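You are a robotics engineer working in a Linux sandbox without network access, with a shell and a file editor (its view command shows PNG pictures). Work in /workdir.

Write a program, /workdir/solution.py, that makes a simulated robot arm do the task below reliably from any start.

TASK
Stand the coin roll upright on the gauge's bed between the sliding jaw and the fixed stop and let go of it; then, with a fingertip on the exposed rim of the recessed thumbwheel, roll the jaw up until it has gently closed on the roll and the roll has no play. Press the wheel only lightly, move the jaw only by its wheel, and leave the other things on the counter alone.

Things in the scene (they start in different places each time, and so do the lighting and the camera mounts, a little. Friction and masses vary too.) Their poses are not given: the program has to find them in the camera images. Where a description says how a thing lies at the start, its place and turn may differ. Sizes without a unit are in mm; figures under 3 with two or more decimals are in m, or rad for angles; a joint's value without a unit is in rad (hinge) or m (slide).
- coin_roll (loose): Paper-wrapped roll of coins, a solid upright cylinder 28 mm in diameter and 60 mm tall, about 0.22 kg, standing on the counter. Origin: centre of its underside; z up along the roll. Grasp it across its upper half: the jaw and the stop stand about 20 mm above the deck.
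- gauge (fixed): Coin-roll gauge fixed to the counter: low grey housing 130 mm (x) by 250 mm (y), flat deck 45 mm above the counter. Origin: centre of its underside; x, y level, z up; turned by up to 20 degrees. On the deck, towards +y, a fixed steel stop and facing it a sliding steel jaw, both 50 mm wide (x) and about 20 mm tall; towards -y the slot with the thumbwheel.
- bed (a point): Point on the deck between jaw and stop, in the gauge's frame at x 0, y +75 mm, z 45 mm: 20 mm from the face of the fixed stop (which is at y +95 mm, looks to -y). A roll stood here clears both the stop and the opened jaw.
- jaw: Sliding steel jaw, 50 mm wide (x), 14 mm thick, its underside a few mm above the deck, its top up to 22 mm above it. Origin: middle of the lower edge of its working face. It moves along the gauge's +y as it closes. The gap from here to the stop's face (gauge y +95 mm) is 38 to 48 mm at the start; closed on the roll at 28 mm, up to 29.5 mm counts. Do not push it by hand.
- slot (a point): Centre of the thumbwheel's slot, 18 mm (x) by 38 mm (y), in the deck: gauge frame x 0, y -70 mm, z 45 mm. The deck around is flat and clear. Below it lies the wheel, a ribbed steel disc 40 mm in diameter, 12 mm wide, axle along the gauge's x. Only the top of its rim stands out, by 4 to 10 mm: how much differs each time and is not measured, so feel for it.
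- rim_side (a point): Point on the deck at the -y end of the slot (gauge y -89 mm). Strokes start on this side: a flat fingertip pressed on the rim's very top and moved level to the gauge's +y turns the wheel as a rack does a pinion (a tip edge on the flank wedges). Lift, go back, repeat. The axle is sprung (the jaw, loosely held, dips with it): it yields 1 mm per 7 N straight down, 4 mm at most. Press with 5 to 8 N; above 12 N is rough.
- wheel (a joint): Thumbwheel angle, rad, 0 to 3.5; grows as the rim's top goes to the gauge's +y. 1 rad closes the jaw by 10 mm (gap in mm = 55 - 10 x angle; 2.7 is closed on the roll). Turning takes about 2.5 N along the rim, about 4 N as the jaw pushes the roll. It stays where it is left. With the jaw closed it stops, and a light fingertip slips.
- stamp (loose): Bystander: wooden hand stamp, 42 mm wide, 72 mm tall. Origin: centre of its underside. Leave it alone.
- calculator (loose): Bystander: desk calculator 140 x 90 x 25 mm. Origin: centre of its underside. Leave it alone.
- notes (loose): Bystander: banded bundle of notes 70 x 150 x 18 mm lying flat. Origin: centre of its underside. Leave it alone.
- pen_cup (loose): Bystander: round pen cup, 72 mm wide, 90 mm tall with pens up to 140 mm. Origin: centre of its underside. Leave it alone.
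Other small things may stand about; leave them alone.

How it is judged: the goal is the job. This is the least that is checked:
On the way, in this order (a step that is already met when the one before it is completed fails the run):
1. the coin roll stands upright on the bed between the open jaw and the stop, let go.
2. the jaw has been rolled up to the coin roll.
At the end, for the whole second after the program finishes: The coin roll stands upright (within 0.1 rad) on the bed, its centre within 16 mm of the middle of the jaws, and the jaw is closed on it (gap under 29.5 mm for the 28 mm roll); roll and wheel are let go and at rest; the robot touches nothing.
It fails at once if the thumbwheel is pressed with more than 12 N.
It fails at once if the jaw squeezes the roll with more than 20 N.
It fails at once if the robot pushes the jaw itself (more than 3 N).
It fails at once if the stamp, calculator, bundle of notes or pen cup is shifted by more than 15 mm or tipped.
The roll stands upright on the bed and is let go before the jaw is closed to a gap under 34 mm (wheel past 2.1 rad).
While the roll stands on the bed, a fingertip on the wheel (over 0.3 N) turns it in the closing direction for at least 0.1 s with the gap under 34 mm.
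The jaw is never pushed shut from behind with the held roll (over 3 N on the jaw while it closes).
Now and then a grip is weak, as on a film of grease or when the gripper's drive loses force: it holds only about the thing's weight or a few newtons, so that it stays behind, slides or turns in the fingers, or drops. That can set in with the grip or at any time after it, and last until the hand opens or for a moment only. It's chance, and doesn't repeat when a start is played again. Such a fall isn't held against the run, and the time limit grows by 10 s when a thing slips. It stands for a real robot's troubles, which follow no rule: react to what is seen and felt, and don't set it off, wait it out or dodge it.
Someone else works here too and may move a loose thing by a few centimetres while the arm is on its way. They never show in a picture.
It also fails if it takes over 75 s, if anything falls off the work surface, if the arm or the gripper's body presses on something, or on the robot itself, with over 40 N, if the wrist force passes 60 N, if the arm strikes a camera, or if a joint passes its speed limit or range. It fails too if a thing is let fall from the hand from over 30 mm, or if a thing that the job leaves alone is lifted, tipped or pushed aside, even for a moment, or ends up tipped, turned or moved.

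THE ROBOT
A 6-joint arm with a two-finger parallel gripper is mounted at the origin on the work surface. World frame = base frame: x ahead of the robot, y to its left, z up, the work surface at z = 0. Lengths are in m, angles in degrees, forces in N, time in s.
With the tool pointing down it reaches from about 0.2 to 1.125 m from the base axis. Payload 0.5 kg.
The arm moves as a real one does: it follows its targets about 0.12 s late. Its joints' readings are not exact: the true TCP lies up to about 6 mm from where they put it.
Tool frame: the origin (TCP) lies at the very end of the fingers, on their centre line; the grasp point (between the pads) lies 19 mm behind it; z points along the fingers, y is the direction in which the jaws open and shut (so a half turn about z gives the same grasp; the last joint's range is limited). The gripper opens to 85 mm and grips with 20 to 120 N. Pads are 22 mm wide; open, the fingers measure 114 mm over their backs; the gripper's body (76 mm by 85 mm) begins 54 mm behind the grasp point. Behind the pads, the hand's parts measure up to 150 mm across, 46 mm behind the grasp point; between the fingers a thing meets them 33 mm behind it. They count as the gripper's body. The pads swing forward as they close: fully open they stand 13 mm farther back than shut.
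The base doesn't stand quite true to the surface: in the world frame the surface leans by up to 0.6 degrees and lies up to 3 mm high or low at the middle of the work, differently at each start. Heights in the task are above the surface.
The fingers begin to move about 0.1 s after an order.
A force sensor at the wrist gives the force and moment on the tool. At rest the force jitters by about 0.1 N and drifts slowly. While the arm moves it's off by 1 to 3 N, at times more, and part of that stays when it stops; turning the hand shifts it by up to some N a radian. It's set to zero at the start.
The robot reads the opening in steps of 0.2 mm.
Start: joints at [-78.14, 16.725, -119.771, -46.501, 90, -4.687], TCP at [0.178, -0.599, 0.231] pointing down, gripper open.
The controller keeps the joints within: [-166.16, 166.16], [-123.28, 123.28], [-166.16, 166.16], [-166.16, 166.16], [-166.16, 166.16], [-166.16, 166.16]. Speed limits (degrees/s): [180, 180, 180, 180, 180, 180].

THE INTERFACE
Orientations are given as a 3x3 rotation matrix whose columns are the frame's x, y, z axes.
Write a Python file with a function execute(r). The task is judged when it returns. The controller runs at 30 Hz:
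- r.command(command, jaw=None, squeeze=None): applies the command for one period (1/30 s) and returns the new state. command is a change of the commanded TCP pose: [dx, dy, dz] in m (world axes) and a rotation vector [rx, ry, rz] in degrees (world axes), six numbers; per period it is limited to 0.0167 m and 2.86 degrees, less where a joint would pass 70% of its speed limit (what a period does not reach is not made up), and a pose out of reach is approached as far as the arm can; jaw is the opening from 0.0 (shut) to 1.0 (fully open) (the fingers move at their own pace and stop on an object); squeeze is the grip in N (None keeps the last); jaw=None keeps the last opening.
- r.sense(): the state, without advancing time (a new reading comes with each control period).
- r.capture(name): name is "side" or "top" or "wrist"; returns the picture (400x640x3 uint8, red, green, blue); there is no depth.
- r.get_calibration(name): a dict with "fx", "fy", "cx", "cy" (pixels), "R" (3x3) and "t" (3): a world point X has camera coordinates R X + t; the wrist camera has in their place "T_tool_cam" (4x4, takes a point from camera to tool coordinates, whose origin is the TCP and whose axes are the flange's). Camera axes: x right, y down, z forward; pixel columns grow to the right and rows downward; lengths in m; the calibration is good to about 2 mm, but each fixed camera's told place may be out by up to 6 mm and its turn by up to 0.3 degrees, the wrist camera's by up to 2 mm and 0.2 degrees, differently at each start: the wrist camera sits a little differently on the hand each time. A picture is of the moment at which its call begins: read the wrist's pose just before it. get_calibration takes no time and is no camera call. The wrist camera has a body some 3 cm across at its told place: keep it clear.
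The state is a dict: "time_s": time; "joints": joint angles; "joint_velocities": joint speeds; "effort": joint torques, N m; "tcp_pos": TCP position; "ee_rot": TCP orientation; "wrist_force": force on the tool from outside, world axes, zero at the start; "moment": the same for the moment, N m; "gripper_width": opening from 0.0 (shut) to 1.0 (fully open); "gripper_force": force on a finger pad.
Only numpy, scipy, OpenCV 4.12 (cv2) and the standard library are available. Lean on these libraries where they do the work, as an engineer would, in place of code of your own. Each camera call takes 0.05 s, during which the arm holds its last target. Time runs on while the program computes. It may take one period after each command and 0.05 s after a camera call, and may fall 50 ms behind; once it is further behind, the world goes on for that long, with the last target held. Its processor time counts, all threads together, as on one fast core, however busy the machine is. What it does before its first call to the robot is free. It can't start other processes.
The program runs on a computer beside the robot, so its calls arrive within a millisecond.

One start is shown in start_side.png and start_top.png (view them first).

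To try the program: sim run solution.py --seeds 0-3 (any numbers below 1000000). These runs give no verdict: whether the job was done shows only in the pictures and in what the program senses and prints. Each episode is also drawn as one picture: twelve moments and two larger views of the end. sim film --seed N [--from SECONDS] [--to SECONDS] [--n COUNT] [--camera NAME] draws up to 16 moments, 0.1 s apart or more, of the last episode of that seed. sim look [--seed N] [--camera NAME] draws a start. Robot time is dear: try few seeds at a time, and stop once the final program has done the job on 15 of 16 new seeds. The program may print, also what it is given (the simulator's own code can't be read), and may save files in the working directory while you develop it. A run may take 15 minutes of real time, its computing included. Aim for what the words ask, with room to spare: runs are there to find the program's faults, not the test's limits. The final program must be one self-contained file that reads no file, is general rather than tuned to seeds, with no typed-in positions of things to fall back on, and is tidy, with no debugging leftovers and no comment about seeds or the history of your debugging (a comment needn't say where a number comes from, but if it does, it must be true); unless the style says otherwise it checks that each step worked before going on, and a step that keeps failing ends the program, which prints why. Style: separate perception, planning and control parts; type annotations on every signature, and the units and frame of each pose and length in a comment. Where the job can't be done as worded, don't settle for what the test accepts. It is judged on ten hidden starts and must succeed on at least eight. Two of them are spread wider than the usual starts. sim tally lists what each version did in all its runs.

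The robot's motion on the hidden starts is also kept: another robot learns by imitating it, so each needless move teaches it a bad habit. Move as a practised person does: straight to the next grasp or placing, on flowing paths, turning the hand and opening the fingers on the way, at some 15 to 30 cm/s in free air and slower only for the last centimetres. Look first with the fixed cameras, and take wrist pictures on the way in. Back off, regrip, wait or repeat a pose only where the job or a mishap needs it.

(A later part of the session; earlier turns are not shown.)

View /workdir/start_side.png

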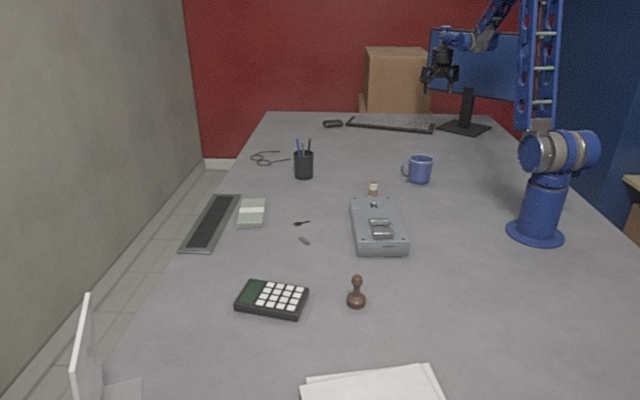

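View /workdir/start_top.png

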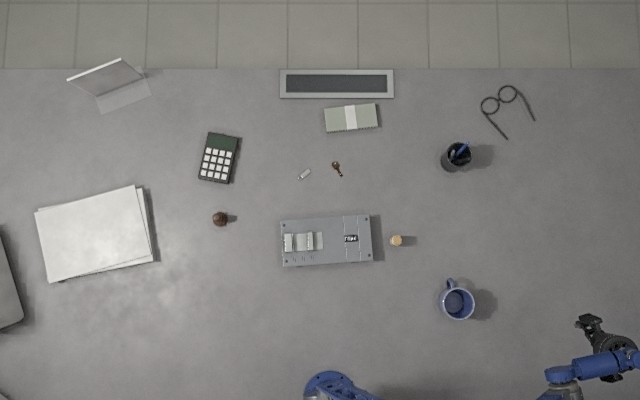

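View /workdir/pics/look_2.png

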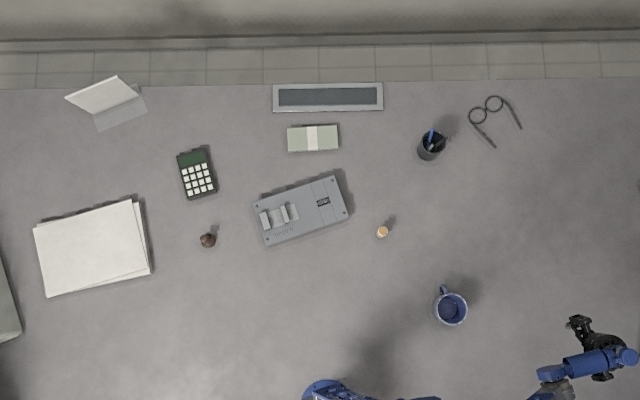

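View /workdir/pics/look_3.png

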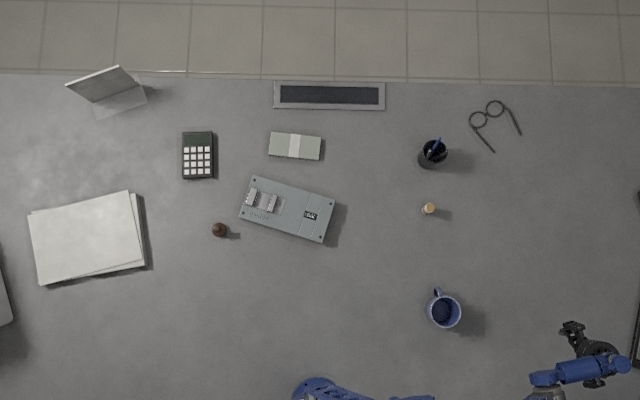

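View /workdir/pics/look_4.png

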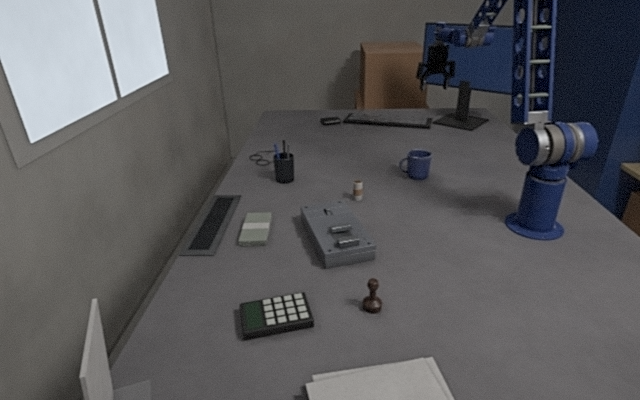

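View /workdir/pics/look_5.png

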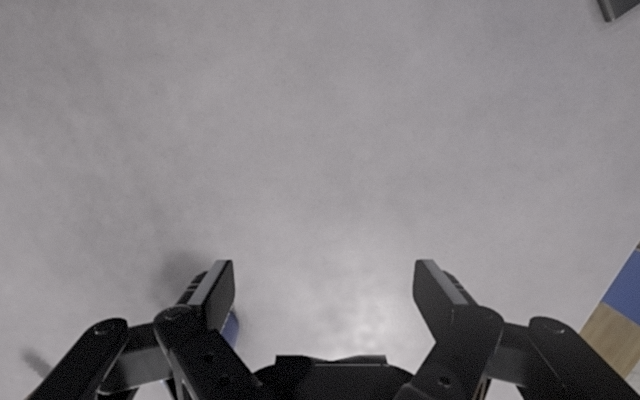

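```bash
cd /workdir; for s in 3 4 5 6 7 8 9 10 11 12 13 14; do sim look --seed $s --camera top >/dev/null; done; python3 -c "
import cv2,numpy as np
ims=[cv2.imread(f'pics/look_{i}.png')[70:370,150:520] for i in range(6,18)]
cv2.imwrite('m.png',np.vstack([np.hstack(ims[i*4:i*4+4]) for i in range(3)]))
a=cv2.imread('start_top.png')[190:290,260:420];b=cv2.imread('start_side.png')[170:270,300:460]
cv2.imwrite('z.png',cv2.resize(np.vstack([a,b]),None,fx=6,fy=6,interpolation=cv2.INTER_CUBIC))
"
```

View /workdir/m.png

View /workdir/z.png

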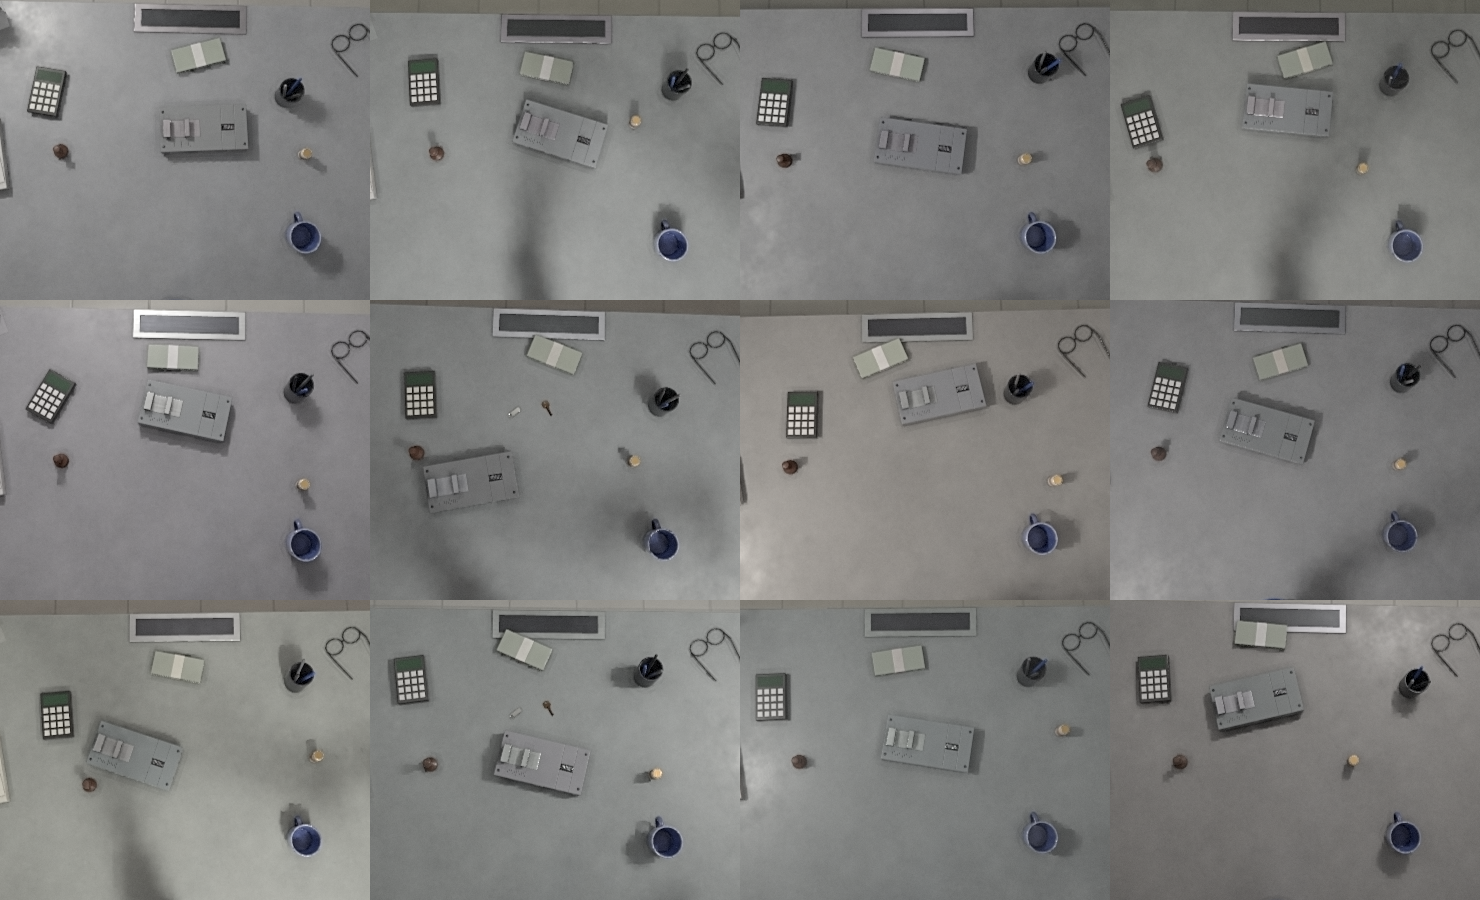

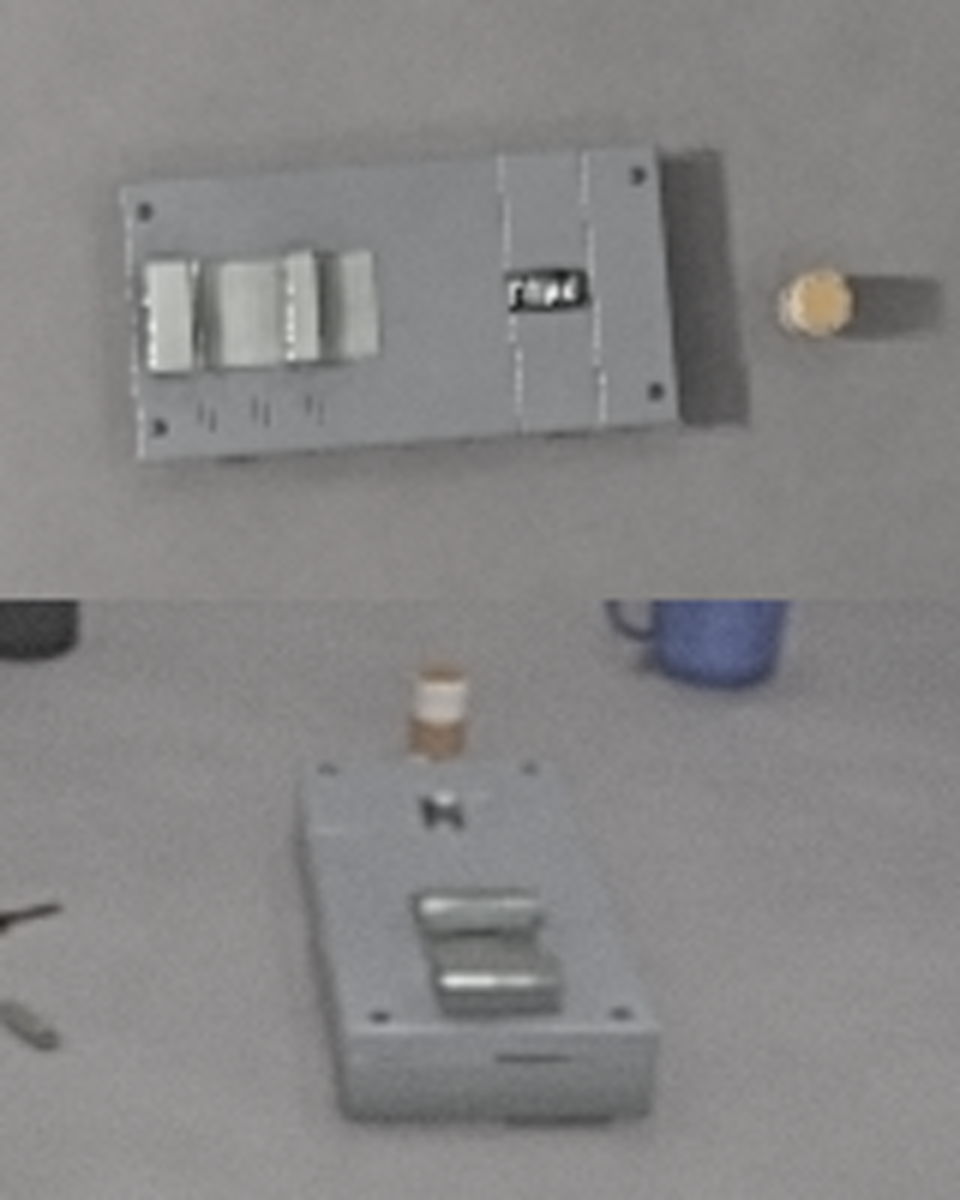

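```bash
cd /workdir; cat > coarse.py <<'E'
import numpy as np, cv2
def proj(c,P):
    q=np.asarray(P)@c['R'].T+c['t']; return np.stack([c['fx']*q[...,0]/q[...,2]+c['cx'],c['fy']*q[...,1]/q[...,2]+c['cy']],-1)
def back(c,uv,z):
    o=-c['R'].T@c['t']; d=c['R'].T@np.array([(uv[0]-c['cx'])/c['fx'],(uv[1]-c['cy'])/c['fy'],1]); return o+d*(z-o[2])/d[2]
def gauge(img,c):
    s=0.002
    xs=np.arange(0.15,1.0,s); ys=np.arange(-0.55,0.55,s)
    X,Y=np.meshgrid(xs,ys,indexing='ij')
    uv=proj(c,np.stack([X,Y,np.full_like(X,0.045)],-1)).astype(np.float32)
    g=cv2.remap(cv2.cvtColor(img,cv2.COLOR_RGB2GRAY).astype(np.float32),uv[...,0],uv[...,1],cv2.INTER_LINEAR)
    L=np.log(g+10)
    spot=cv2.GaussianBlur(L,(0,0),3)-cv2.GaussianBlur(L,(0,0),1)
    spot=cv2.dilate(np.clip(spot,0,0.12),np.ones((3,3)))+0.2*np.clip(spot,0,0.12)
    sl=np.clip(cv2.blur(cv2.morphologyEx(L,cv2.MORPH_BLACKHAT,np.ones((15,15))),(7,13)),0,0.6)/5
    best=(-1,)
    for a in np.radians(np.arange(-36,36.1,1.5)):
        Rm=np.array([[np.cos(a),-np.sin(a)],[np.sin(a),np.cos(a)]])
        v=[]
        for m,p in [(spot,(sx*.053,sy*.113)) for sx in(-1,1) for sy in(-1,1)]+[(sl,(0,-.07))]:
            d=np.round(Rm@p/s).astype(int); v.append(np.roll(m,-d,(0,1)))
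        v=np.array(v); sc=v.mean(0)+v.min(0)
        i=np.unravel_index(sc.argmax(),sc.shape)
        if sc[i]>best[0]: best=(sc[i],xs[i[0]],ys[i[1]],a)
    return best
def roll(img,c):
    f=cv2.GaussianBlur(img.astype(np.float32),(0,0),1.5)
    t=np.minimum(f[...,0]-f[...,2],2*(f[...,1]-f[...,2]))
    t[:90]=0;t[340:]=0;t[:,:150]=0;t[:,560:]=0
    t=cv2.GaussianBlur(t,(0,0),2)
    v,u=np.unravel_index(t.argmax(),t.shape)
    return back(c,(u,v),0.06),t.max()
if __name__=="__main__":
    import pickle,glob
    c=pickle.load(open(sorted(glob.glob('data/start*'))[0],'rb'))['top'][1]
    for i in [1,2,3]+list(range(6,18)):
        im=cv2.imread(f'pics/look_{i}.png')[...,::-1].copy()
        print(i,np.round(gauge(im,c),3),roll(im,c))
E
python3 coarse.py
```

```text
1 [0.236 0.606 0.424 0.524] (array([ 0.55378764, -0.3035545 ,  0.06      ]), np.float32(46.72405))
2 [0.223 0.594 0.416 0.471] (array([ 0.48201198, -0.17058678,  0.06      ]), np.float32(52.38218))
3 [ 0.175  0.552  0.096 -0.314] (array([ 0.54814582, -0.30333275,  0.06      ]), np.float32(42.588787))
6 [ 0.198  0.58  -0.094  0.026] (array([ 0.50268014, -0.37645146,  0.06      ]), np.float32(39.37411))
7 [ 0.213  0.566 -0.052 -0.314] (array([ 0.59662817, -0.26877936,  0.06      ]), np.float32(46.373302))
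8 [ 0.198  0.53  -0.024 -0.157] (array([ 0.48918559, -0.3204081 ,  0.06      ]), np.float32(43.307705))
9 [ 0.197  0.634 -0.018 -0.105] (array([ 0.46492655, -0.22821513,  0.06      ]), np.float32(43.575336))
10 [ 0.209  0.62  -0.05  -0.131] (array([ 0.41707728, -0.36686623,  0.06      ]), np.float32(44.587425))
11 [0.195 0.61  0.424 0.445] (array([ 0.48407879, -0.26204652,  0.06      ]), np.float32(45.85741))
12 [0.235 0.566 0.394 0.34 ] (array([ 0.42776264, -0.40312156,  0.06      ]), np.float32(52.048153))
13 [0.239 0.64  0.418 0.419] (array([ 0.47244161, -0.33077286,  0.06      ]), np.float32(46.159252))
14 [ 0.184  0.504  0.102 -0.34 ] (array([ 0.49684351, -0.40943373,  0.06      ]), np.float32(46.04914))
15 [ 0.231  0.74   0.484 -0.314] (array([ 0.44763667, -0.32144076,  0.06      ]), np.float32(57.690617))
16 [ 0.177  0.536 -0.046 -0.157] (array([ 0.56974193, -0.42995913,  0.06      ]), np.float32(36.387066))
17 [ 0.228  0.752  0.478 -0.367] (array([ 0.48455349, -0.20112465,  0.06      ]), np.float32(48.516773))
```

```bash
cd /workdir; cat > probe1.py <<'E'
import numpy as np, cv2, pickle, time
from scipy.spatial.transform import Rotation as Ro
def down(yaw):
    c,s=np.cos(yaw),np.sin(yaw); return np.array([[s,-c,0],[-c,-s,0],[0,0,-1.]])
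def execute(r):
    log=[];pics=[]
    s=r.sense(); P=s['tcp_pos'].copy(); R=s['ee_rot'].copy()
    cal={n:r.get_calibration(n) for n in("top","side","wrist")}
    def pic(n,tag):
        s=r.sense(); pics.append((tag,n,s,r.capture(n)))
    def go(p,Rt,T,jaw=None,hold=8):
        nonlocal P,R
        p=np.array(p);n=int(T*30);rv=Ro.from_matrix(Rt@R.T).as_rotvec(degrees=True);d=p-P
        u=np.linspace(0,1,n+1);u=np.diff(u**3*(10-15*u+6*u*u))
        c=P.copy()
        for k in list(u)+[0]*hold:
            c=c+d*k;log.append((c,r.command(np.r_[d*k,rv*k],jaw=jaw)))
        P,R=p,Rt
    pic('top','s');pic('side','s')
    go([.548,-.303,.2],down(0),2.2,.65);pic('wrist','r1')
    go([.548,-.303,.11],down(0),.7);pic('wrist','r2')
    a=-.314;G=np.array([.552,.096,0]);ey=np.array([-np.sin(a),np.cos(a),0]);ez=np.array([0,0,1.])
    go(G+ez*.2,down(a),2);pic('wrist','g1')
    go(G+ey*.075+ez*.12,down(a),.8);pic('wrist','g2');pic('top','g2')
    go(G-ey*.07+ez*.085,down(a),1,0.);pic('wrist','g3');pic('top','g3');pic('side','g3')
    pickle.dump((cal,pics,log),open("/workdir/data/p1.pkl","wb"))
E
sim run probe1.py --seeds 2; python3 -c "
import pickle,cv2,numpy as np
cal,pics,log=pickle.load(open('data/p1.pkl','rb'))
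ims=[p[3][...,::-1] for p in pics[2:]]
cv2.imwrite('m.png',np.vstack([np.hstack(ims[i*2:i*2+2]) for i in range(4)]))
for c,s in log[::4]: print(round(s['time_s'],2),np.round((s['tcp_pos']-c)*1e3,1),np.round(s['wrist_force'],2),round(s['gripper_width'],3),round(s['gripper_force'],1))
"
```

View /workdir/m.png

```text
seed 2: ran (9.83 s)
  peaks (forces smoothed over 0.04 s; joint_speed as a share of its limit): {'wrist_N': 1.18, 'joint_speed': 0.29}; upsets: ['coin_roll was moved 19 mm at 3.0 s']
seed 2 drawn, picture: /workdir/pics/film_2_2.png
1 run
0.13 [-0. -0.  0.] [ 0.03 -0.03 -0.09] 1.0 0.0
0.27 [-1.4 -1.1  0.1] [ 0.08 -0.07 -0.14] 0.91 0.0
0.4 [-6.4 -5.7  0.6] [-0.61 -0.24 -0.71] 0.691 0.0
0.53 [-11.9 -11.    1.8] [-0.23 -0.46  0.05] 0.651 0.0
0.67 [-17.8 -15.4   2.4] [-0.21  0.91 -0.05] 0.651 0.0
0.8 [-23.8 -20.3   3.1] [-0.81 -0.51  1.83] 0.651 0.0
0.93 [-29.1 -24.8   3.6] [-0.83 -1.01  0.02] 0.651 0.0
1.07 [-33. -28.   4.] [-0.17 -1.39  0.99] 0.651 0.0
1.2 [-35.  -29.8   4.2] [-1.55 -0.84 -0.24] 0.651 0.0
1.33 [-35.1 -29.8   6.2] [ 0.27 -1.67 -2.53] 0.651 0.0
1.47 [-34.2 -26.6   8.4] [ 0.9   0.32 -1.58] 0.651 0.0
1.6 [-32.2 -21.7   7. ] [ 0.48  1.47 -0.77] 0.651 0.0
1.73 [-26.8 -17.5   6.9] [ 0.32 -0.62 -0.73] 0.651 0.0
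1.87 [-20.2 -12.7   6.8] [ 0.54 -0.27 -0.04] 0.651 0.0
2.0 [-13.2  -7.7   6.7] [-0.98  1.1  -0.37] 0.651 0.0
2.13 [-7.1 -3.3  5.6] [ 0.17  0.59 -0.29] 0.651 0.0
2.27 [-2.2 -1.1  3.7] [ 0.5  -0.11 -0.13] 0.651 0.0
2.4 [-0.5 -0.7  2.1] [-0.3  -0.04  0.12] 0.651 0.0
2.53 [-0.2 -0.9  1.3] [-0.1  -0.09 -0.04] 0.651 0.0
2.72 [-0.  -1.   3.1] [-0.14 -0.09 -0.08] 0.651 0.0
2.85 [ 1.4 -1.9 16.6] [-0.77  0.38  0.51] 0.651 0.0
2.98 [ 3.9 -3.6 29.8] [ 0.14 -0.28  0.93] 0.651 0.0
3.12 [ 3.4 -3.3 27.4] [ 0.32  0.31 -0.23] 0.651 0.0
3.25 [ 2.5 -2.7 13.2] [-0.68 -0.3  -0.75] 0.651 0.0
3.38 [ 1.6 -2.1  2.6] [-0.13 -0.18 -0.29] 0.651 0.0
3.52 [ 1.2 -1.8  1.7] [0.33 0.02 0.14] 0.651 0.0
3.7 [ 0.5 -1.4  1.2] [ 0.07 -0.47  0.22] 0.651 0.0
3.83 [ 0.4 -3.5  0.1] [-0.23 -0.23  0.51] 0.651 0.0
3.97 [-0.2 -9.4 -3.9] [ 0.43 -0.3  -0.2 ] 0.651 0.0
4.1 [ -0.9 -17.1  -7.1] [ 0.07 -1.17 -0.43] 0.651 0.0
4.23 [ -0.6 -25.9  -7.8] [-0.17 -0.56 -0.09] 0.651 0.0
4.37 [ -0.  -33.7  -8.8] [-1.97 -0.12 -0.32] 0.651 0.0
4.5 [  0.4 -39.6  -9.6] [-2.02  0.94  2.08] 0.651 0.0
4.63 [  0.5 -42.5 -10.2] [-0.44 -0.58  1.75] 0.651 0.0
4.77 [  0.6 -42.6 -10. ] [1.35 0.5  0.46] 0.651 0.0
4.9 [  0.6 -39.7  -9.2] [-0.06 -0.56 -0.08] 0.651 0.0
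5.03 [ -1.7 -34.   -9.4] [-1.04  0.18 -1.25] 0.651 0.0
5.17 [ -4.2 -26.5  -9.4] [-0.97 -0.49 -0.85] 0.651 0.0
5.3 [ -4.1 -18.1  -7.4] [-0.37  0.59 -1.1 ] 0.651 0.0
5.43 [-4.1 -9.9 -5.6] [-0.45  0.82  0.22] 0.651 0.0
5.57 [-2.8 -3.6 -2.9] [-0.66  0.7   0.18] 0.651 0.0
5.7 [-1.1 -1.2 -0.5] [ 0.17 -0.14  0.06] 0.651 0.0
5.83 [-0.4 -1.   0.4] [-0.07 -0.16  0.13] 0.651 0.0
6.02 [-0.1 -1.4  1.4] [-0.21 -0.19 -0.01] 0.651 0.0
6.15 [-2.4 -7.3  9.4] [-0.46 -0.18 -0.27] 0.651 0.0
6.28 [ -3.6 -15.5  22.7] [-0.37 -1.29  0.74] 0.651 0.0
6.42 [ -4.9 -19.3  26.3] [-0.47 -0.78 -0.18] 0.651 0.0
6.55 [ -4.1 -15.7  21.6] [ 1.34 -0.01 -0.79] 0.651 0.0
6.68 [-1.8 -7.1 11.1] [-0.09  0.63 -1.73] 0.651 0.0
6.82 [-0.2 -1.5  3.6] [0.96 0.34 0.02] 0.651 0.0
6.95 [ 0.3 -0.9  2.4] [-0.03 -0.17  0.  ] 0.651 0.0
7.18 [ 0.4 -0.5  1.9] [-0.13 -0.19  0.2 ] 0.651 0.0
7.32 [3.3 7.3 3.9] [-0.9   0.15 -0.19] 0.495 0.0
7.45 [ 9.3 20.1  7.9] [0.72 0.17 0.51] 0.261 0.0
7.58 [10.3 27.5  8.7] [ 0.69 -0.46  1.35] 0.026 0.0
7.72 [10.8 28.9  9.3] [-0.35 -0.51 -1.07] 0.0 0.0
7.85 [ 8.9 23.1  7.7] [-1.73 -2.33 -0.54] 0.0 0.0
7.98 [ 5.1 12.2  4.8] [-0.94 -0.26  0.64] 0.0 0.0
8.12 [1.6 2.2 2.1] [ 0.16 -0.62  0.67] 0.0 0.0
8.25 [ 0.7 -0.5  1.5] [-0.16 -0.09 -0.06] 0.0 0.0
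8.38 [ 0.6 -0.5  1.4] [-0.15 -0.15  0.03] 0.0 0.0
```

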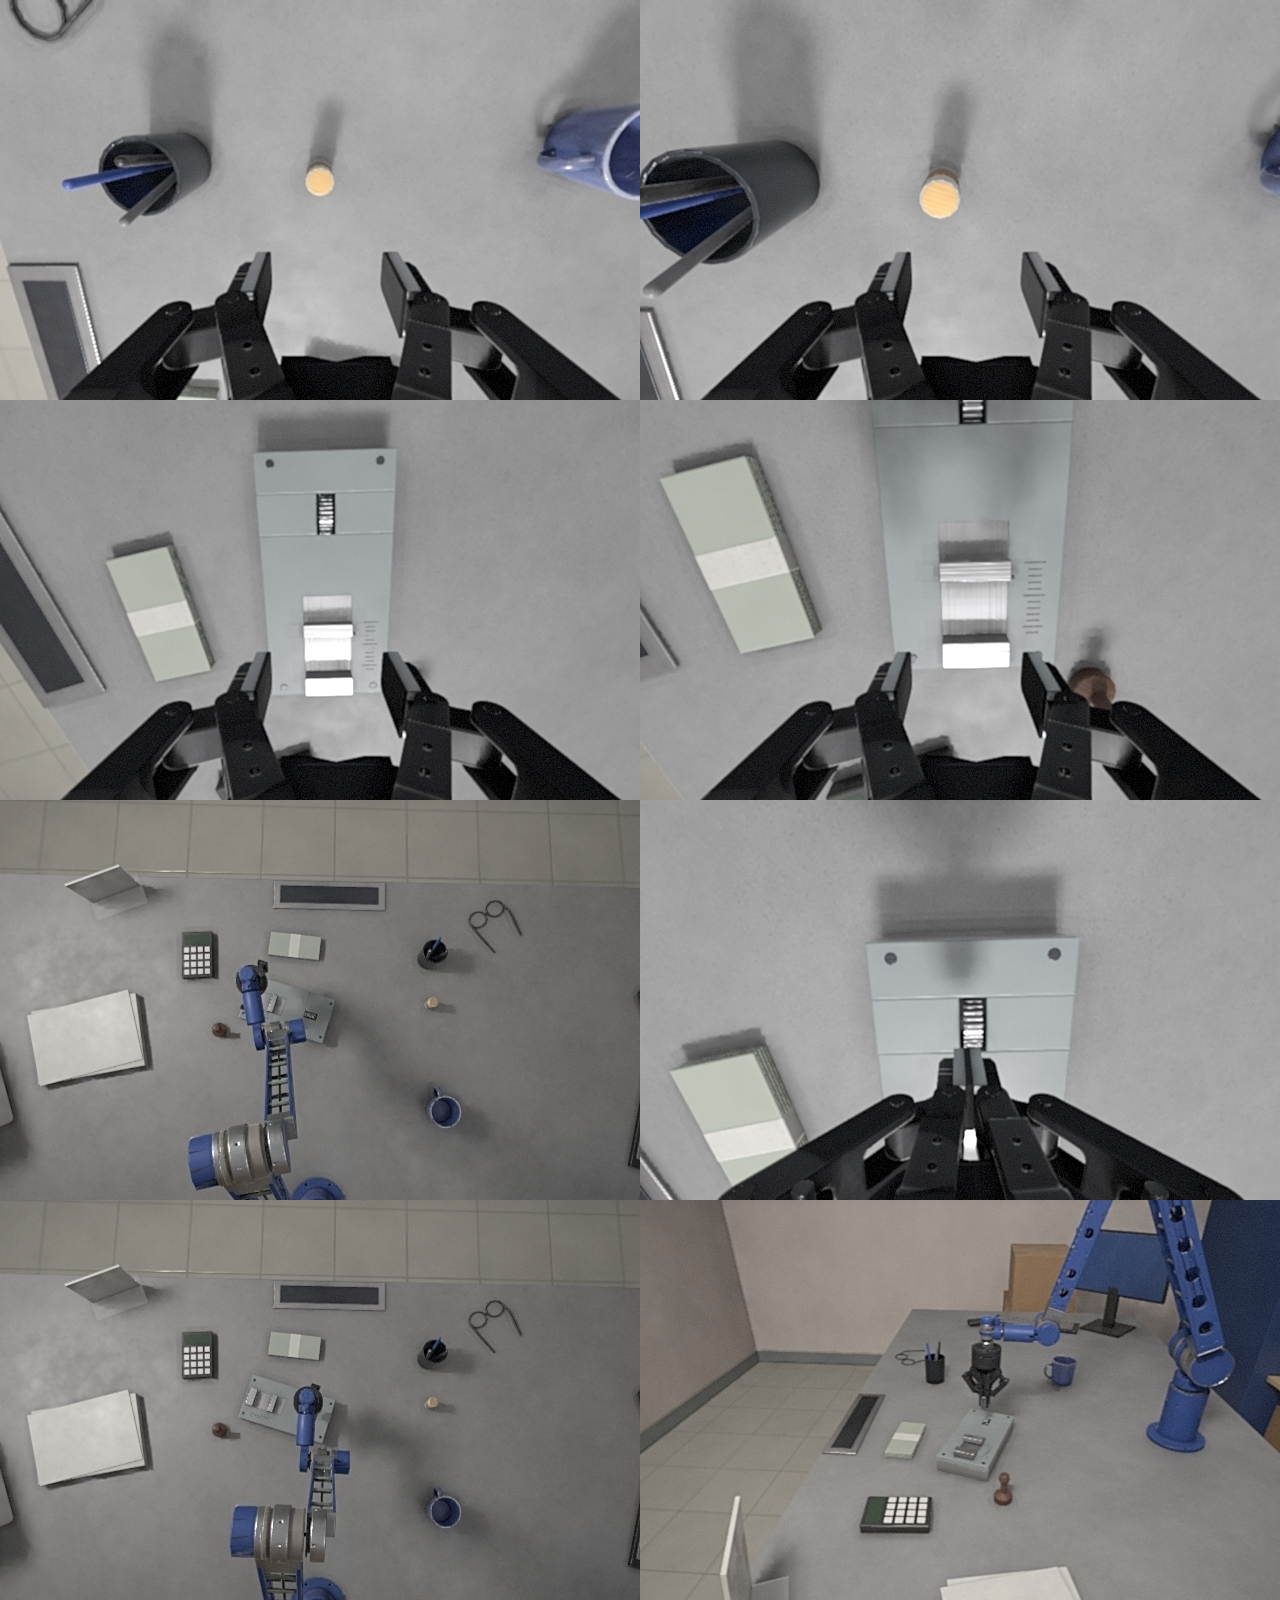

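```bash
cd /workdir; cat > t1.py <<'E'
import pickle,cv2,numpy as np
from coarse import *
cal,pics,log=pickle.load(open('data/p1.pkl','rb'))
def wc(cal,s):
    T=np.eye(4);T[:3,:3]=s['ee_rot'];T[:3,3]=s['tcp_pos'];T=np.linalg.inv(T@cal['T_tool_cam']);return dict(cal,R=T[:3,:3],t=T[:3,3])
a=-.314;G=np.array([.552,.096,0]);ey=np.array([-np.sin(a),np.cos(a),0]);ex=np.array([np.cos(a),np.sin(a),0])
s=.0003
X,Y=np.meshgrid(np.arange(-.075,.075,s),np.arange(-.14,.14,s))
P=G+X[...,None]*ex+Y[...,None]*ey+[0,0,.045]
o=[]
for tag,n,st,im in pics:
    if n=='wrist' and tag[0]=='g':
        c=wc(cal[n],st);uv=proj(c,P).astype(np.float32);w=cv2.remap(im,uv[...,0],uv[...,1],cv2.INTER_CUBIC)[...,::-1];o.append(w)
print(cal['wrist'])
cv2.imwrite('m.png',np.hstack(o))
cv2.imwrite('z.png',np.hstack([cv2.resize(pics[-3][3][170:400,240:420,::-1],None,fx=4,fy=4,interpolation=cv2.INTER_CUBIC),cv2.resize(pics[3][3][150:380,240:420,::-1],None,fx=4,fy=4,interpolation=cv2.INTER_CUBIC)]))
E
python3 t1.py
```

View /workdir/m.png

View /workdir/z.png

```text
{'fx': 304.5622646825817, 'fy': 304.5622646825817, 'cx': 313.84445659794983, 'cy': 203.95364767497514, 'T_tool_cam': array([[-2.44836169e-05, -9.55767236e-01, -2.94124107e-01,
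         7.56504936e-02],
       [ 9.99999785e-01,  1.69375349e-04, -6.33633954e-04,
        -6.16091994e-03],
       [ 6.55423946e-04, -2.94124059e-01,  9.55767026e-01,
        -1.42757760e-01],
       [ 0.00000000e+00,  0.00000000e+00,  0.00000000e+00,
         1.00000000e+00]])}
```

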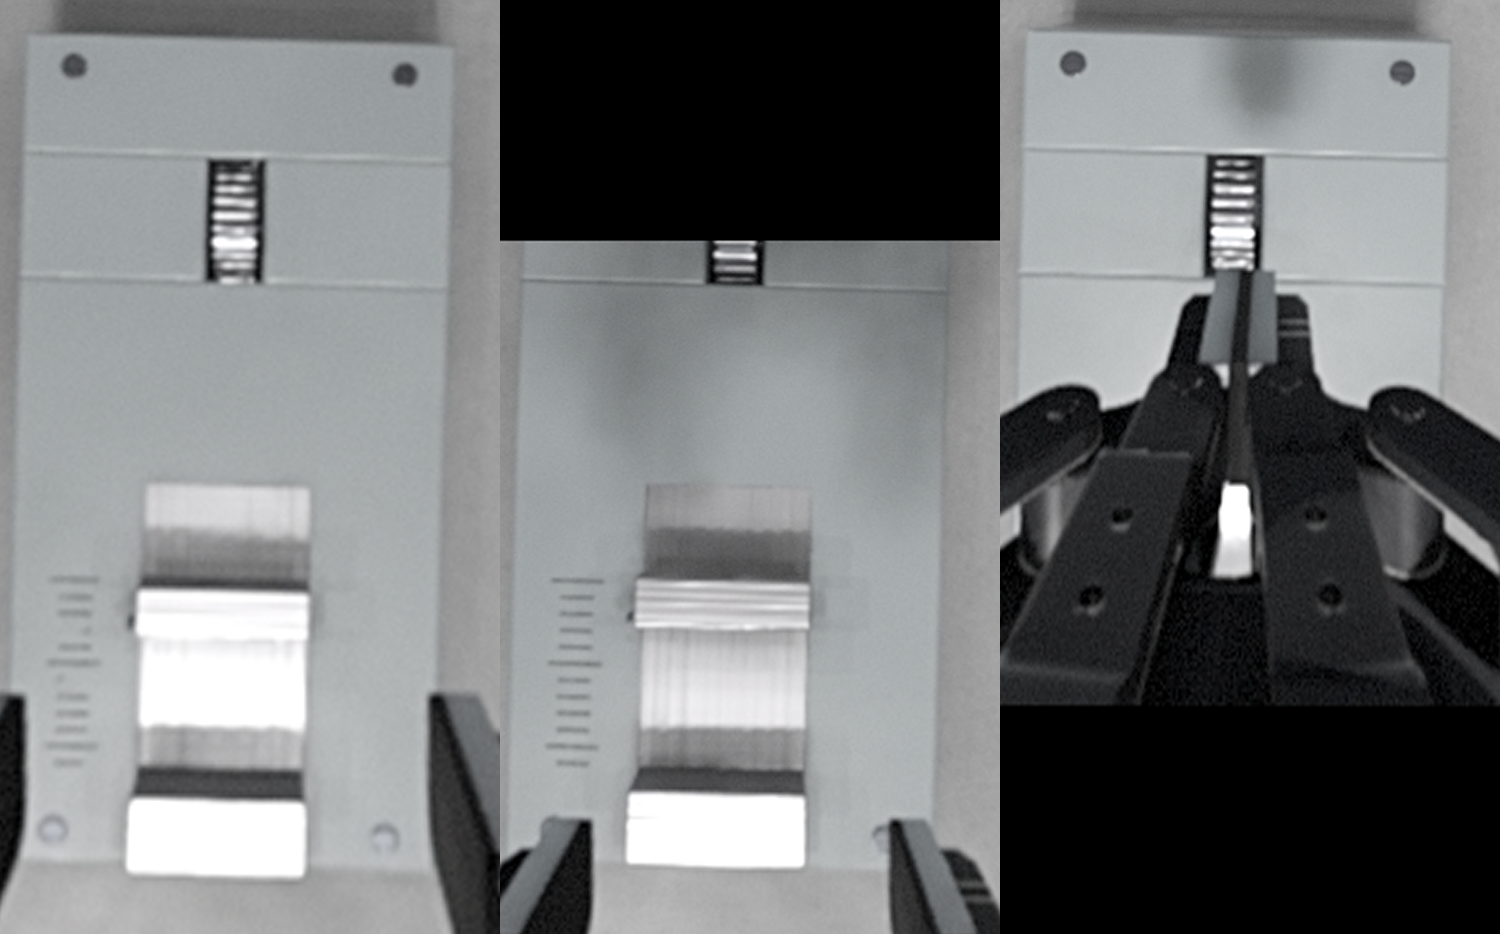

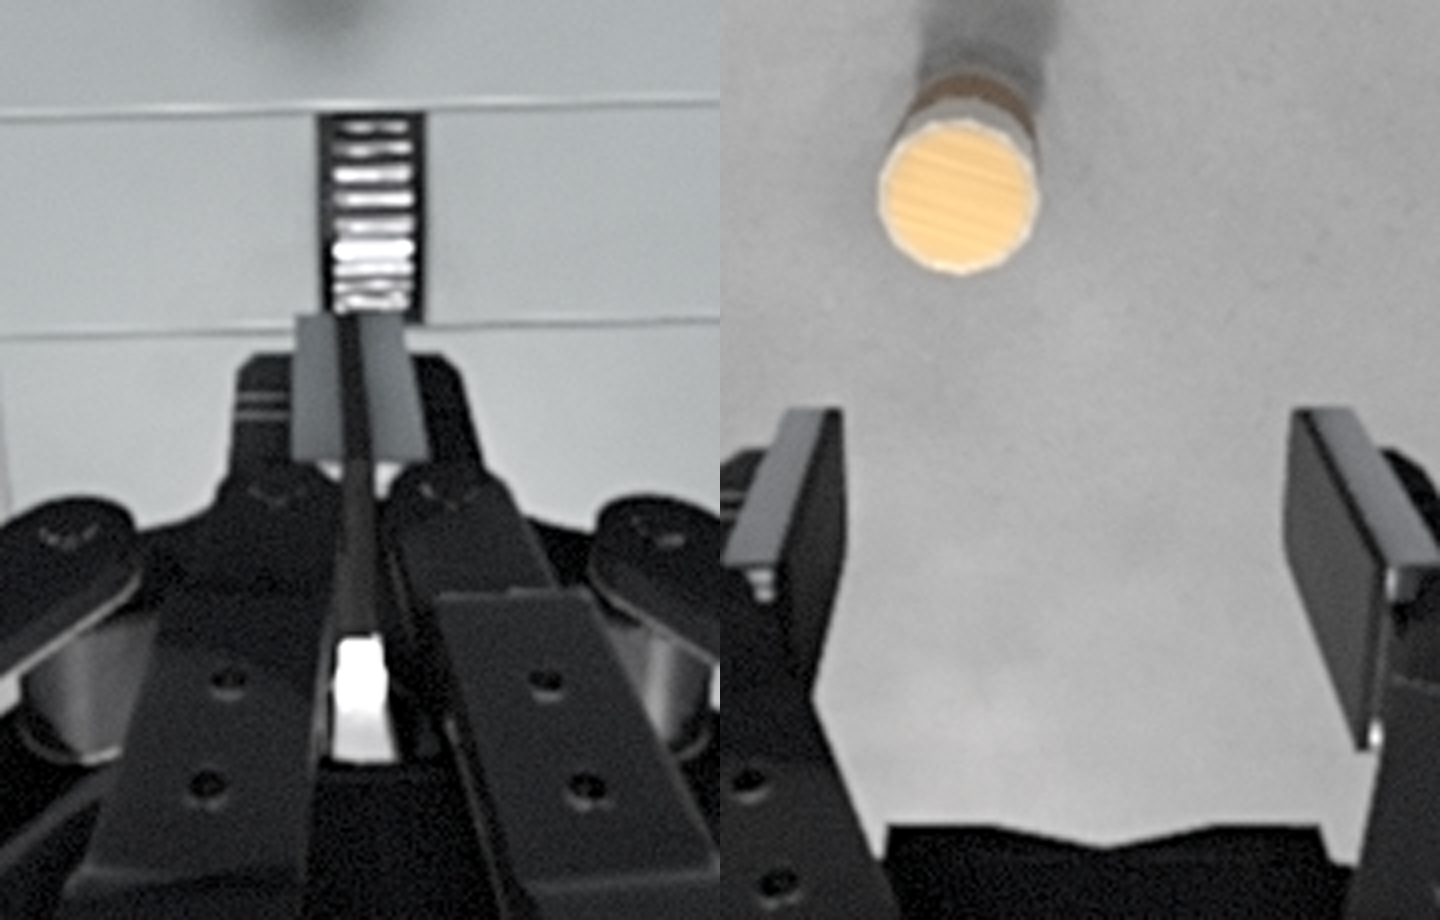

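```bash
cd /workdir; cat > probe2.py <<'E'
import numpy as np, cv2, pickle, time
from scipy.spatial.transform import Rotation as Ro
def down(yaw):
    c,s=np.cos(yaw),np.sin(yaw); return np.array([[s,-c,0],[-c,-s,0],[0,0,-1.]])
def execute(r):
    log=[];pics=[]
    s=r.sense(); P=s['tcp_pos'].copy(); R=s['ee_rot'].copy()
    cal={n:r.get_calibration(n) for n in("top","side","wrist")}
    def pic(n,tag):
        s=r.sense(); pics.append((tag,n,s,r.capture(n)))
    def go(p,Rt,T,jaw=None,hold=8):
        nonlocal P,R
        p=np.array(p);n=int(T*30);rv=Ro.from_matrix(Rt@R.T).as_rotvec(degrees=True);d=p-P
        u=np.linspace(0,1,n+1);u=np.diff(u**3*(10-15*u+6*u*u))
        c=P.copy()
        for k in list(u)+[0]*hold:
            c=c+d*k;s=r.command(np.r_[d*k,rv*k],jaw=jaw)
        P,R=p,Rt
    def st(d,tag):
        nonlocal P
        P=P+d; s=r.command(np.r_[d,0,0,0]); log.append((tag,P,s)); return s['wrist_force']
    a=-.314;G=np.array([.552,.096,0]);ey=np.array([-np.sin(a),np.cos(a),0]);ez=np.array([0,0,1.]);ex=np.cross(ey,ez)
    a2=a+.028
    S=G-ex*.0045-ey*.075
    go(S-ey*.008+ez*.1,down(a2),3,0.,0)
    go(S-ey*.008+ez*.062,down(a2),.7)
    f0=np.mean([st(ez*0,'z') for _ in range(6)],0)
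    for k in range(3):
        for i in range(150):
            f=st(-ez*.0002,'d')-f0
            if f[2]>3.5:break
        for i in range(15): f=st(ez*np.clip((f[2]-6.5)*1.5e-5,-2e-4,2e-4),'h')-f0
        pic('wrist','a')
        for i in range(32):
            f=st(ey*.0005+ez*np.clip((f[2]-6.5)*1.5e-5,-2e-4,2e-4),'s')-f0
            if f[2]>10.5:break
        for i in range(6): f=st(ez*0,'w')-f0
        pic('wrist','b');pic('top','b')
        for i in range(10): st(ez*.0005,'u')
        for i in range(16): st(-ey*.001,'b')
        for i in range(4): st(ez*0,'w')
    pickle.dump((cal,pics,log,ex,ey),open("/workdir/data/p2.pkl","wb"))
E
sim run probe2.py --seeds 2; python3 -c "import matplotlib" ; cat > plot.py <<'E'
import numpy as np,cv2
def plot(t,panels,fn,W=1500,H=260):
    o=[]
    for name,ys in panels:
        im=np.full((H,W,3),255,np.uint8);ys=np.array(ys,float);lo,hi=np.nanmin(ys),np.nanmax(ys);hi+=1e-6
        X=lambda v:(50+(np.asarray(v)-t[0])/(t[-1]-t[0])*(W-60));Y=lambda v:(H-15-(np.asarray(v)-lo)/(hi-lo)*(H-30))
        stp=min(s for s in(.1,.2,.5,1,2,5,10,20,50,100,200) if (hi-lo)/s<11)
        for v in np.arange(np.ceil(lo/stp)*stp,hi,stp): cv2.line(im,(50,int(Y(v))),(W,int(Y(v))),(220,)*3);cv2.putText(im,f'{v:.1f}',(2,int(Y(v))+4),0,.4,(0,0,0))
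        for v in np.arange(np.ceil(t[0]),t[-1]): cv2.line(im,(int(X(v)),0),(int(X(v)),H),(220,)*3);cv2.putText(im,f'{v:.0f}',(int(X(v)),H-2),0,.4,(0,0,0))
        for y,c in zip(ys,[(0,0,255),(0,160,0),(255,0,0),(0,0,0)]): cv2.polylines(im,[np.c_[X(t),Y(y)].astype(np.int32)],False,c,1,cv2.LINE_AA)
        cv2.putText(im,name,(60,14),0,.5,(0,0,0));o.append(im)
    cv2.imwrite(fn,np.vstack(o))
E
python3 -c "
import pickle,cv2,numpy as np
from plot import plot
cal,pics,log,ex,ey=pickle.load(open('data/p2.pkl','rb'))
t=np.array([l[2]['time_s'] for l in log]);c=np.array([l[1] for l in log])*1e3;p=np.array([l[2]['tcp_pos'] for l in log])*1e3;f=np.array([l[2]['wrist_force'] for l in log]);m=np.array([l[2]['moment'] for l in log])
plot(t,[('F x y z',[f@ex,f@ey,f[:,2]]),('z cmd, meas',[c[:,2],p[:,2]]),('y',[(c-c[0])@ey,(p-c[0])@ey,(p-c[0])@ex]),('M*10',[m@ex*10,m@ey*10])],'m.png')
ims=[cv2.resize(p[3][170:290,270:390,::-1],None,fx=3,fy=3,interpolation=cv2.INTER_CUBIC) for p in pics if p[1]=='wrist']
ims+=[cv2.resize(p[3][175:235,230:290,::-1],None,fx=6,fy=6,interpolation=cv2.INTER_CUBIC) for p in pics if p[1]=='top']
cv2.imwrite('z.png',np.vstack([np.hstack(ims[i*3:i*3+3]) for i in range(3)]))
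"
```

View /workdir/m.png

View /workdir/z.png

```text
seed 2: ran (18.68 s)
  peaks (forces smoothed over 0.04 s; joint_speed as a share of its limit): {'wrist_N': 10.21, 'joint_speed': 0.39}
seed 2 drawn, picture: /workdir/pics/film_3_2.png
1 run
Traceback (most recent call last):
  File "<string>", line 1, in <module>
    import matplotlib
ModuleNotFoundError: No module named 'matplotlib'
```

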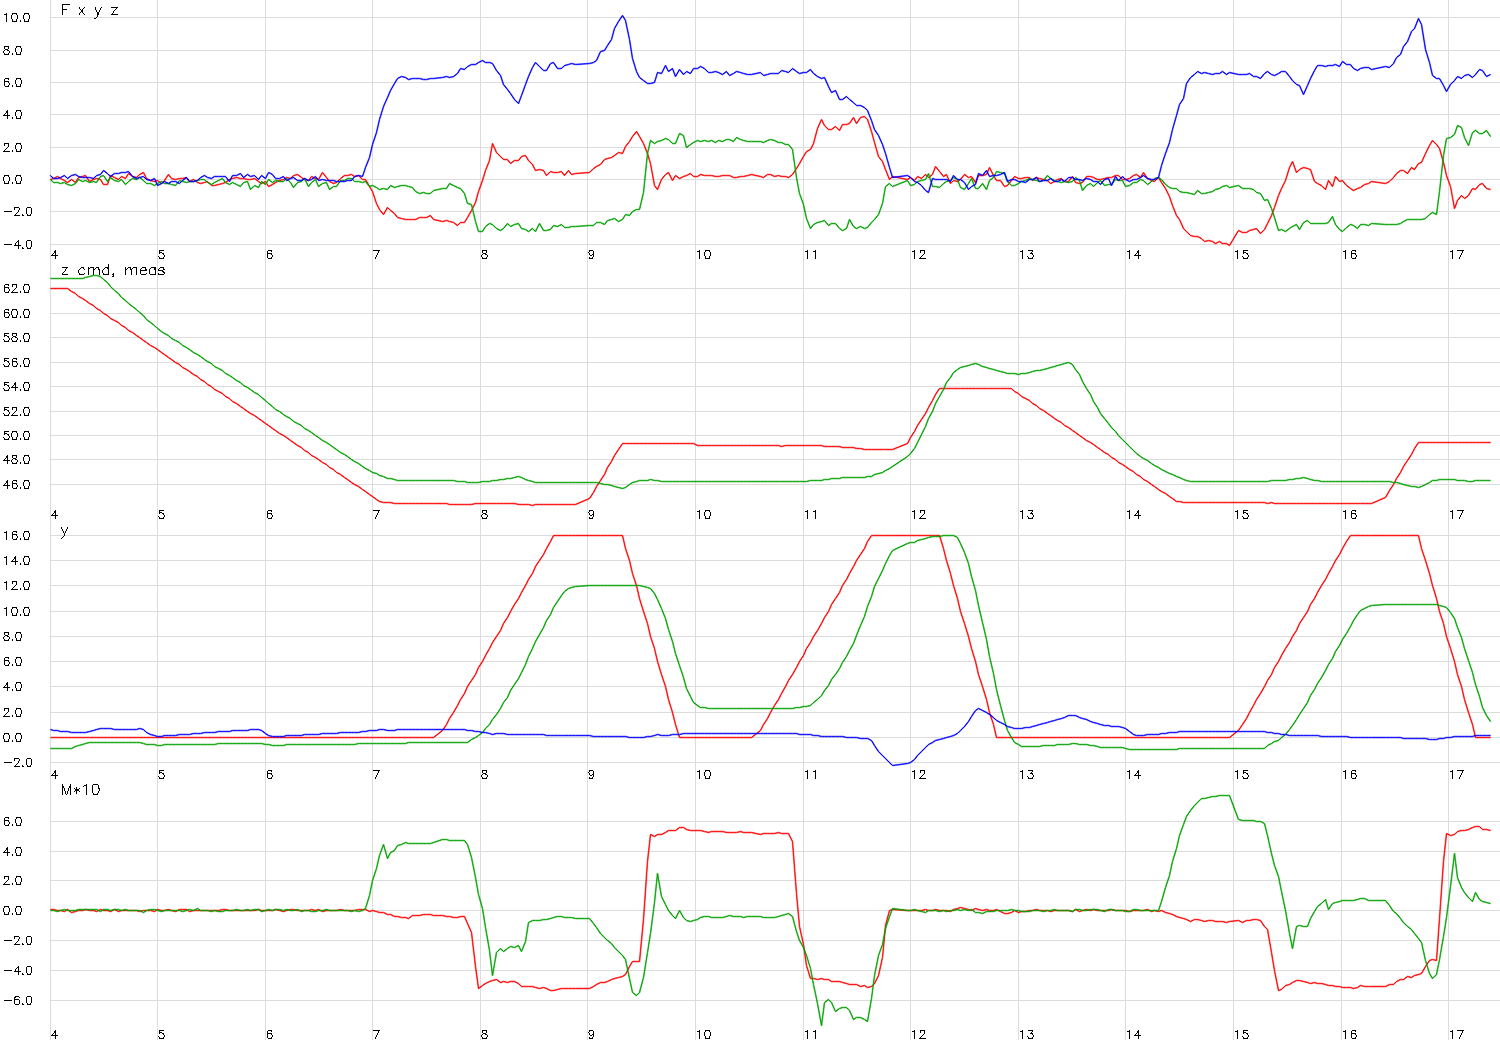

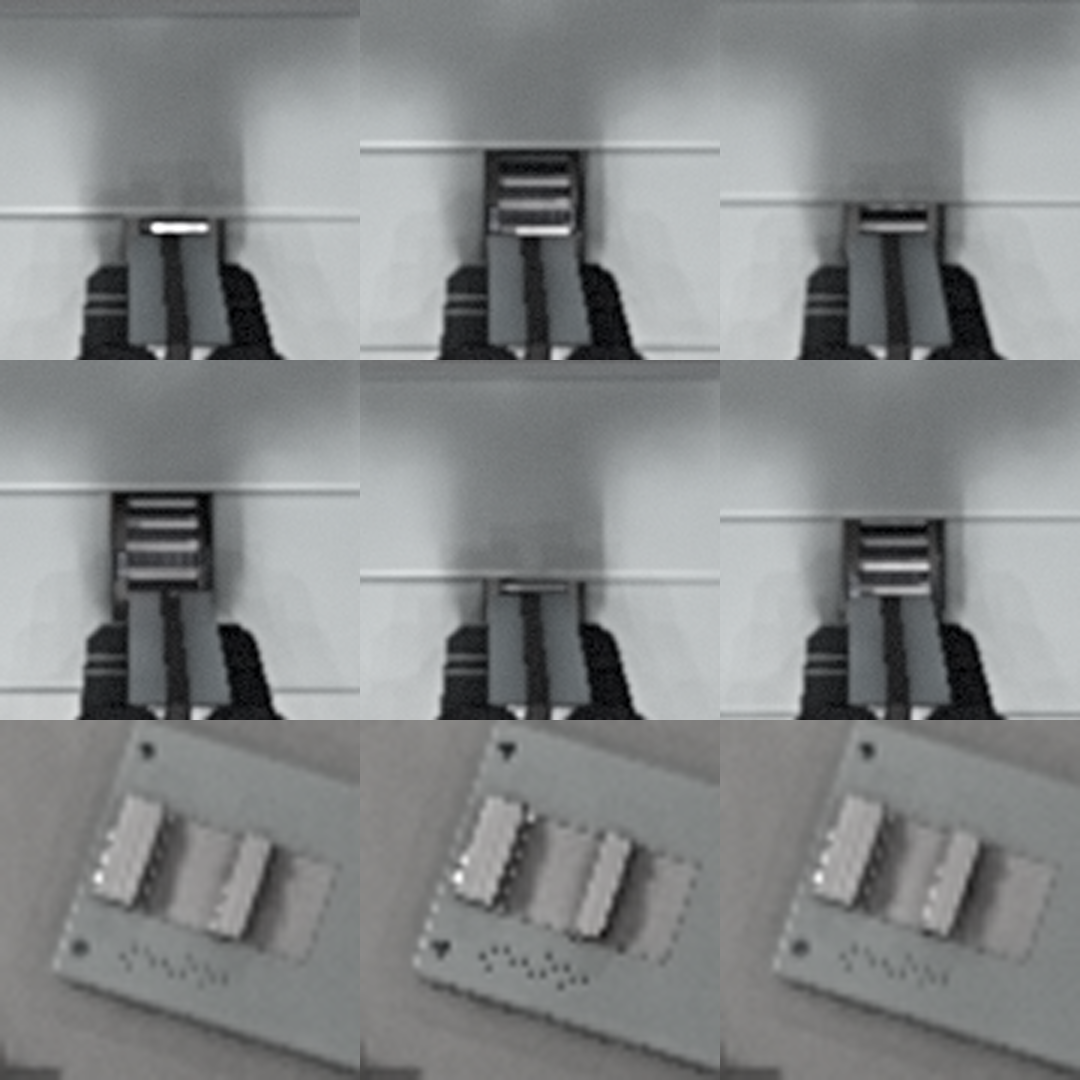

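```bash
cd /workdir; cat > kin.py <<'E'
import pickle,numpy as np
from scipy.spatial.transform import Rotation as Ro
from scipy.optimize import least_squares
S=[l[1] for l in pickle.load(open('data/p1.pkl','rb'))[2]]+[l[2] for l in pickle.load(open('data/p2.pkl','rb'))[2]][::4]
q=np.radians([s['joints'] for s in S]);p=np.array([s['tcp_pos'] for s in S]);R=np.array([s['ee_rot'] for s in S])
np.set_printoptions(precision=4,suppress=True,linewidth=160)
for i in range(0,len(S),25): print(np.degrees(q[i]),p[i],np.hypot(*p[i,:2]),np.degrees(np.arctan2(p[i,1],p[i,0])),np.degrees(np.arctan2(R[i,1,0],R[i,0,0])),S[i]['effort'])
E
python3 kin.py
```

```text
[ -78.1397   16.7693 -119.849   -46.4707   90.0004   -4.687 ] [ 0.1778 -0.5983  0.2301] 0.6241722043509297 -73.44543040854066 -73.45272081538693 [ -0.0683 -23.214    9.2746  -1.7983  -0.0825  -0.077 ]
[ -68.8386   14.7757 -123.9289  -48.7252   89.999     8.5311] [ 0.2612 -0.5333  0.2246] 0.5938845651474144 -63.904886084332055 -77.3697645379058 [  8.1251 -26.3727   5.4607  -2.8646  -0.028    0.2907]
[ -39.554    16.7953 -123.9967  -51.1347   90.0022   48.1374] [ 0.4944 -0.3421  0.2093] 0.6011926893357896 -34.67927718870548 -87.69195653909814 [ 4.1915 -6.4956 12.4592 -2.2039 -0.4075  0.2142]
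[ -33.6526   19.5515 -121.0668  -50.6901   89.8688   56.374 ] [ 0.5479 -0.304   0.2011] 0.6266174411518585 -29.021259823275763 -90.02667218618991 [ 4.4017 -8.0346 12.1657 -0.816  -0.2404  0.1962]
[ -33.6528   28.7599 -123.8942  -62.7872   89.8674   56.3742] [ 0.5492 -0.3048  0.1117] 0.6281286251073254 -29.033085273771626 -90.02712644151735 [  5.3212 -12.8091   3.5402  -2.7746  -0.3137   0.107 ]
[ -26.9912   24.9634 -127.9492  -62.914    89.8399   66.7968] [ 0.5494 -0.2232  0.1271] 0.5929697611095923 -22.106835027024076 -93.78791330509372 [  7.9386 -31.7926   3.099   -0.5484  -0.2986   0.2394]
[   0.0044   15.2254 -130.8275  -55.6067   89.8417  105.8805] [0.5476 0.0505 0.1864] 0.5499197193967498 5.272894492221312 -105.87464432140293 [  3.8742 -24.7888  11.2824  -0.6922  -0.213    0.2006]
[   4.6321   14.4134 -129.1014  -53.4462   89.8387  112.6818] [0.5521 0.0954 0.2011] 0.5602441778075342 9.802147288792103 -108.04958592108984 [  5.8005 -11.8577  11.846   -2.2244   0.0286   0.266 ]
[  11.2984   25.8642 -127.3034  -63.1646   89.8399  119.2737] [0.5754 0.1665 0.1224] 0.5990273898065953 16.133341589990156 -107.97539810122841 [ 3.9623 -9.5561 10.0277 -2.8179  0.2635  0.2522]
[   1.2112   26.4807 -134.6866  -71.2213   89.8632  109.1373] [0.5423 0.0621 0.0951] 0.5458318859283162 6.52766553812335 -107.92625535099788 [-4.2274 -7.9805  2.6212 -2.8852  0.2695 -0.2706]
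[  -3.5893   30.9576 -138.1353  -79.0319   89.8361  102.7702] [0.5221 0.0178 0.0576] 0.5223866330155008 1.9554643663074243 -106.35940354570617 [ 2.4199 -8.52    0.934  -2.7727 -0.2435  0.2329]
[  -2.5993   32.8244 -137.9016  -80.8561   89.8265  104.0875] [0.5249 0.0267 0.0462] 0.5256154616537501 2.9074284325939557 -106.68721465872386 [ 5.8958 -5.5072  5.1888  0.1459  0.2577  0.1564]
[  -1.8598   32.0143 -137.5027  -79.3703   89.9094  104.4577] [0.5264 0.0337 0.0514] 0.5275018264117446 3.6605301839842332 -106.31728251477142 [  3.3477 -29.5752   6.7922  -0.7791  -0.0124   0.2066]
[  -3.3725   32.7026 -138.2169  -80.987    89.7102  103.2761] [0.5225 0.0193 0.0464] 0.5228301430663299 2.116394341322792 -106.64903108153935 [ 6.2874 -4.4491  5.1182 -0.9728  0.223   0.2018]
```

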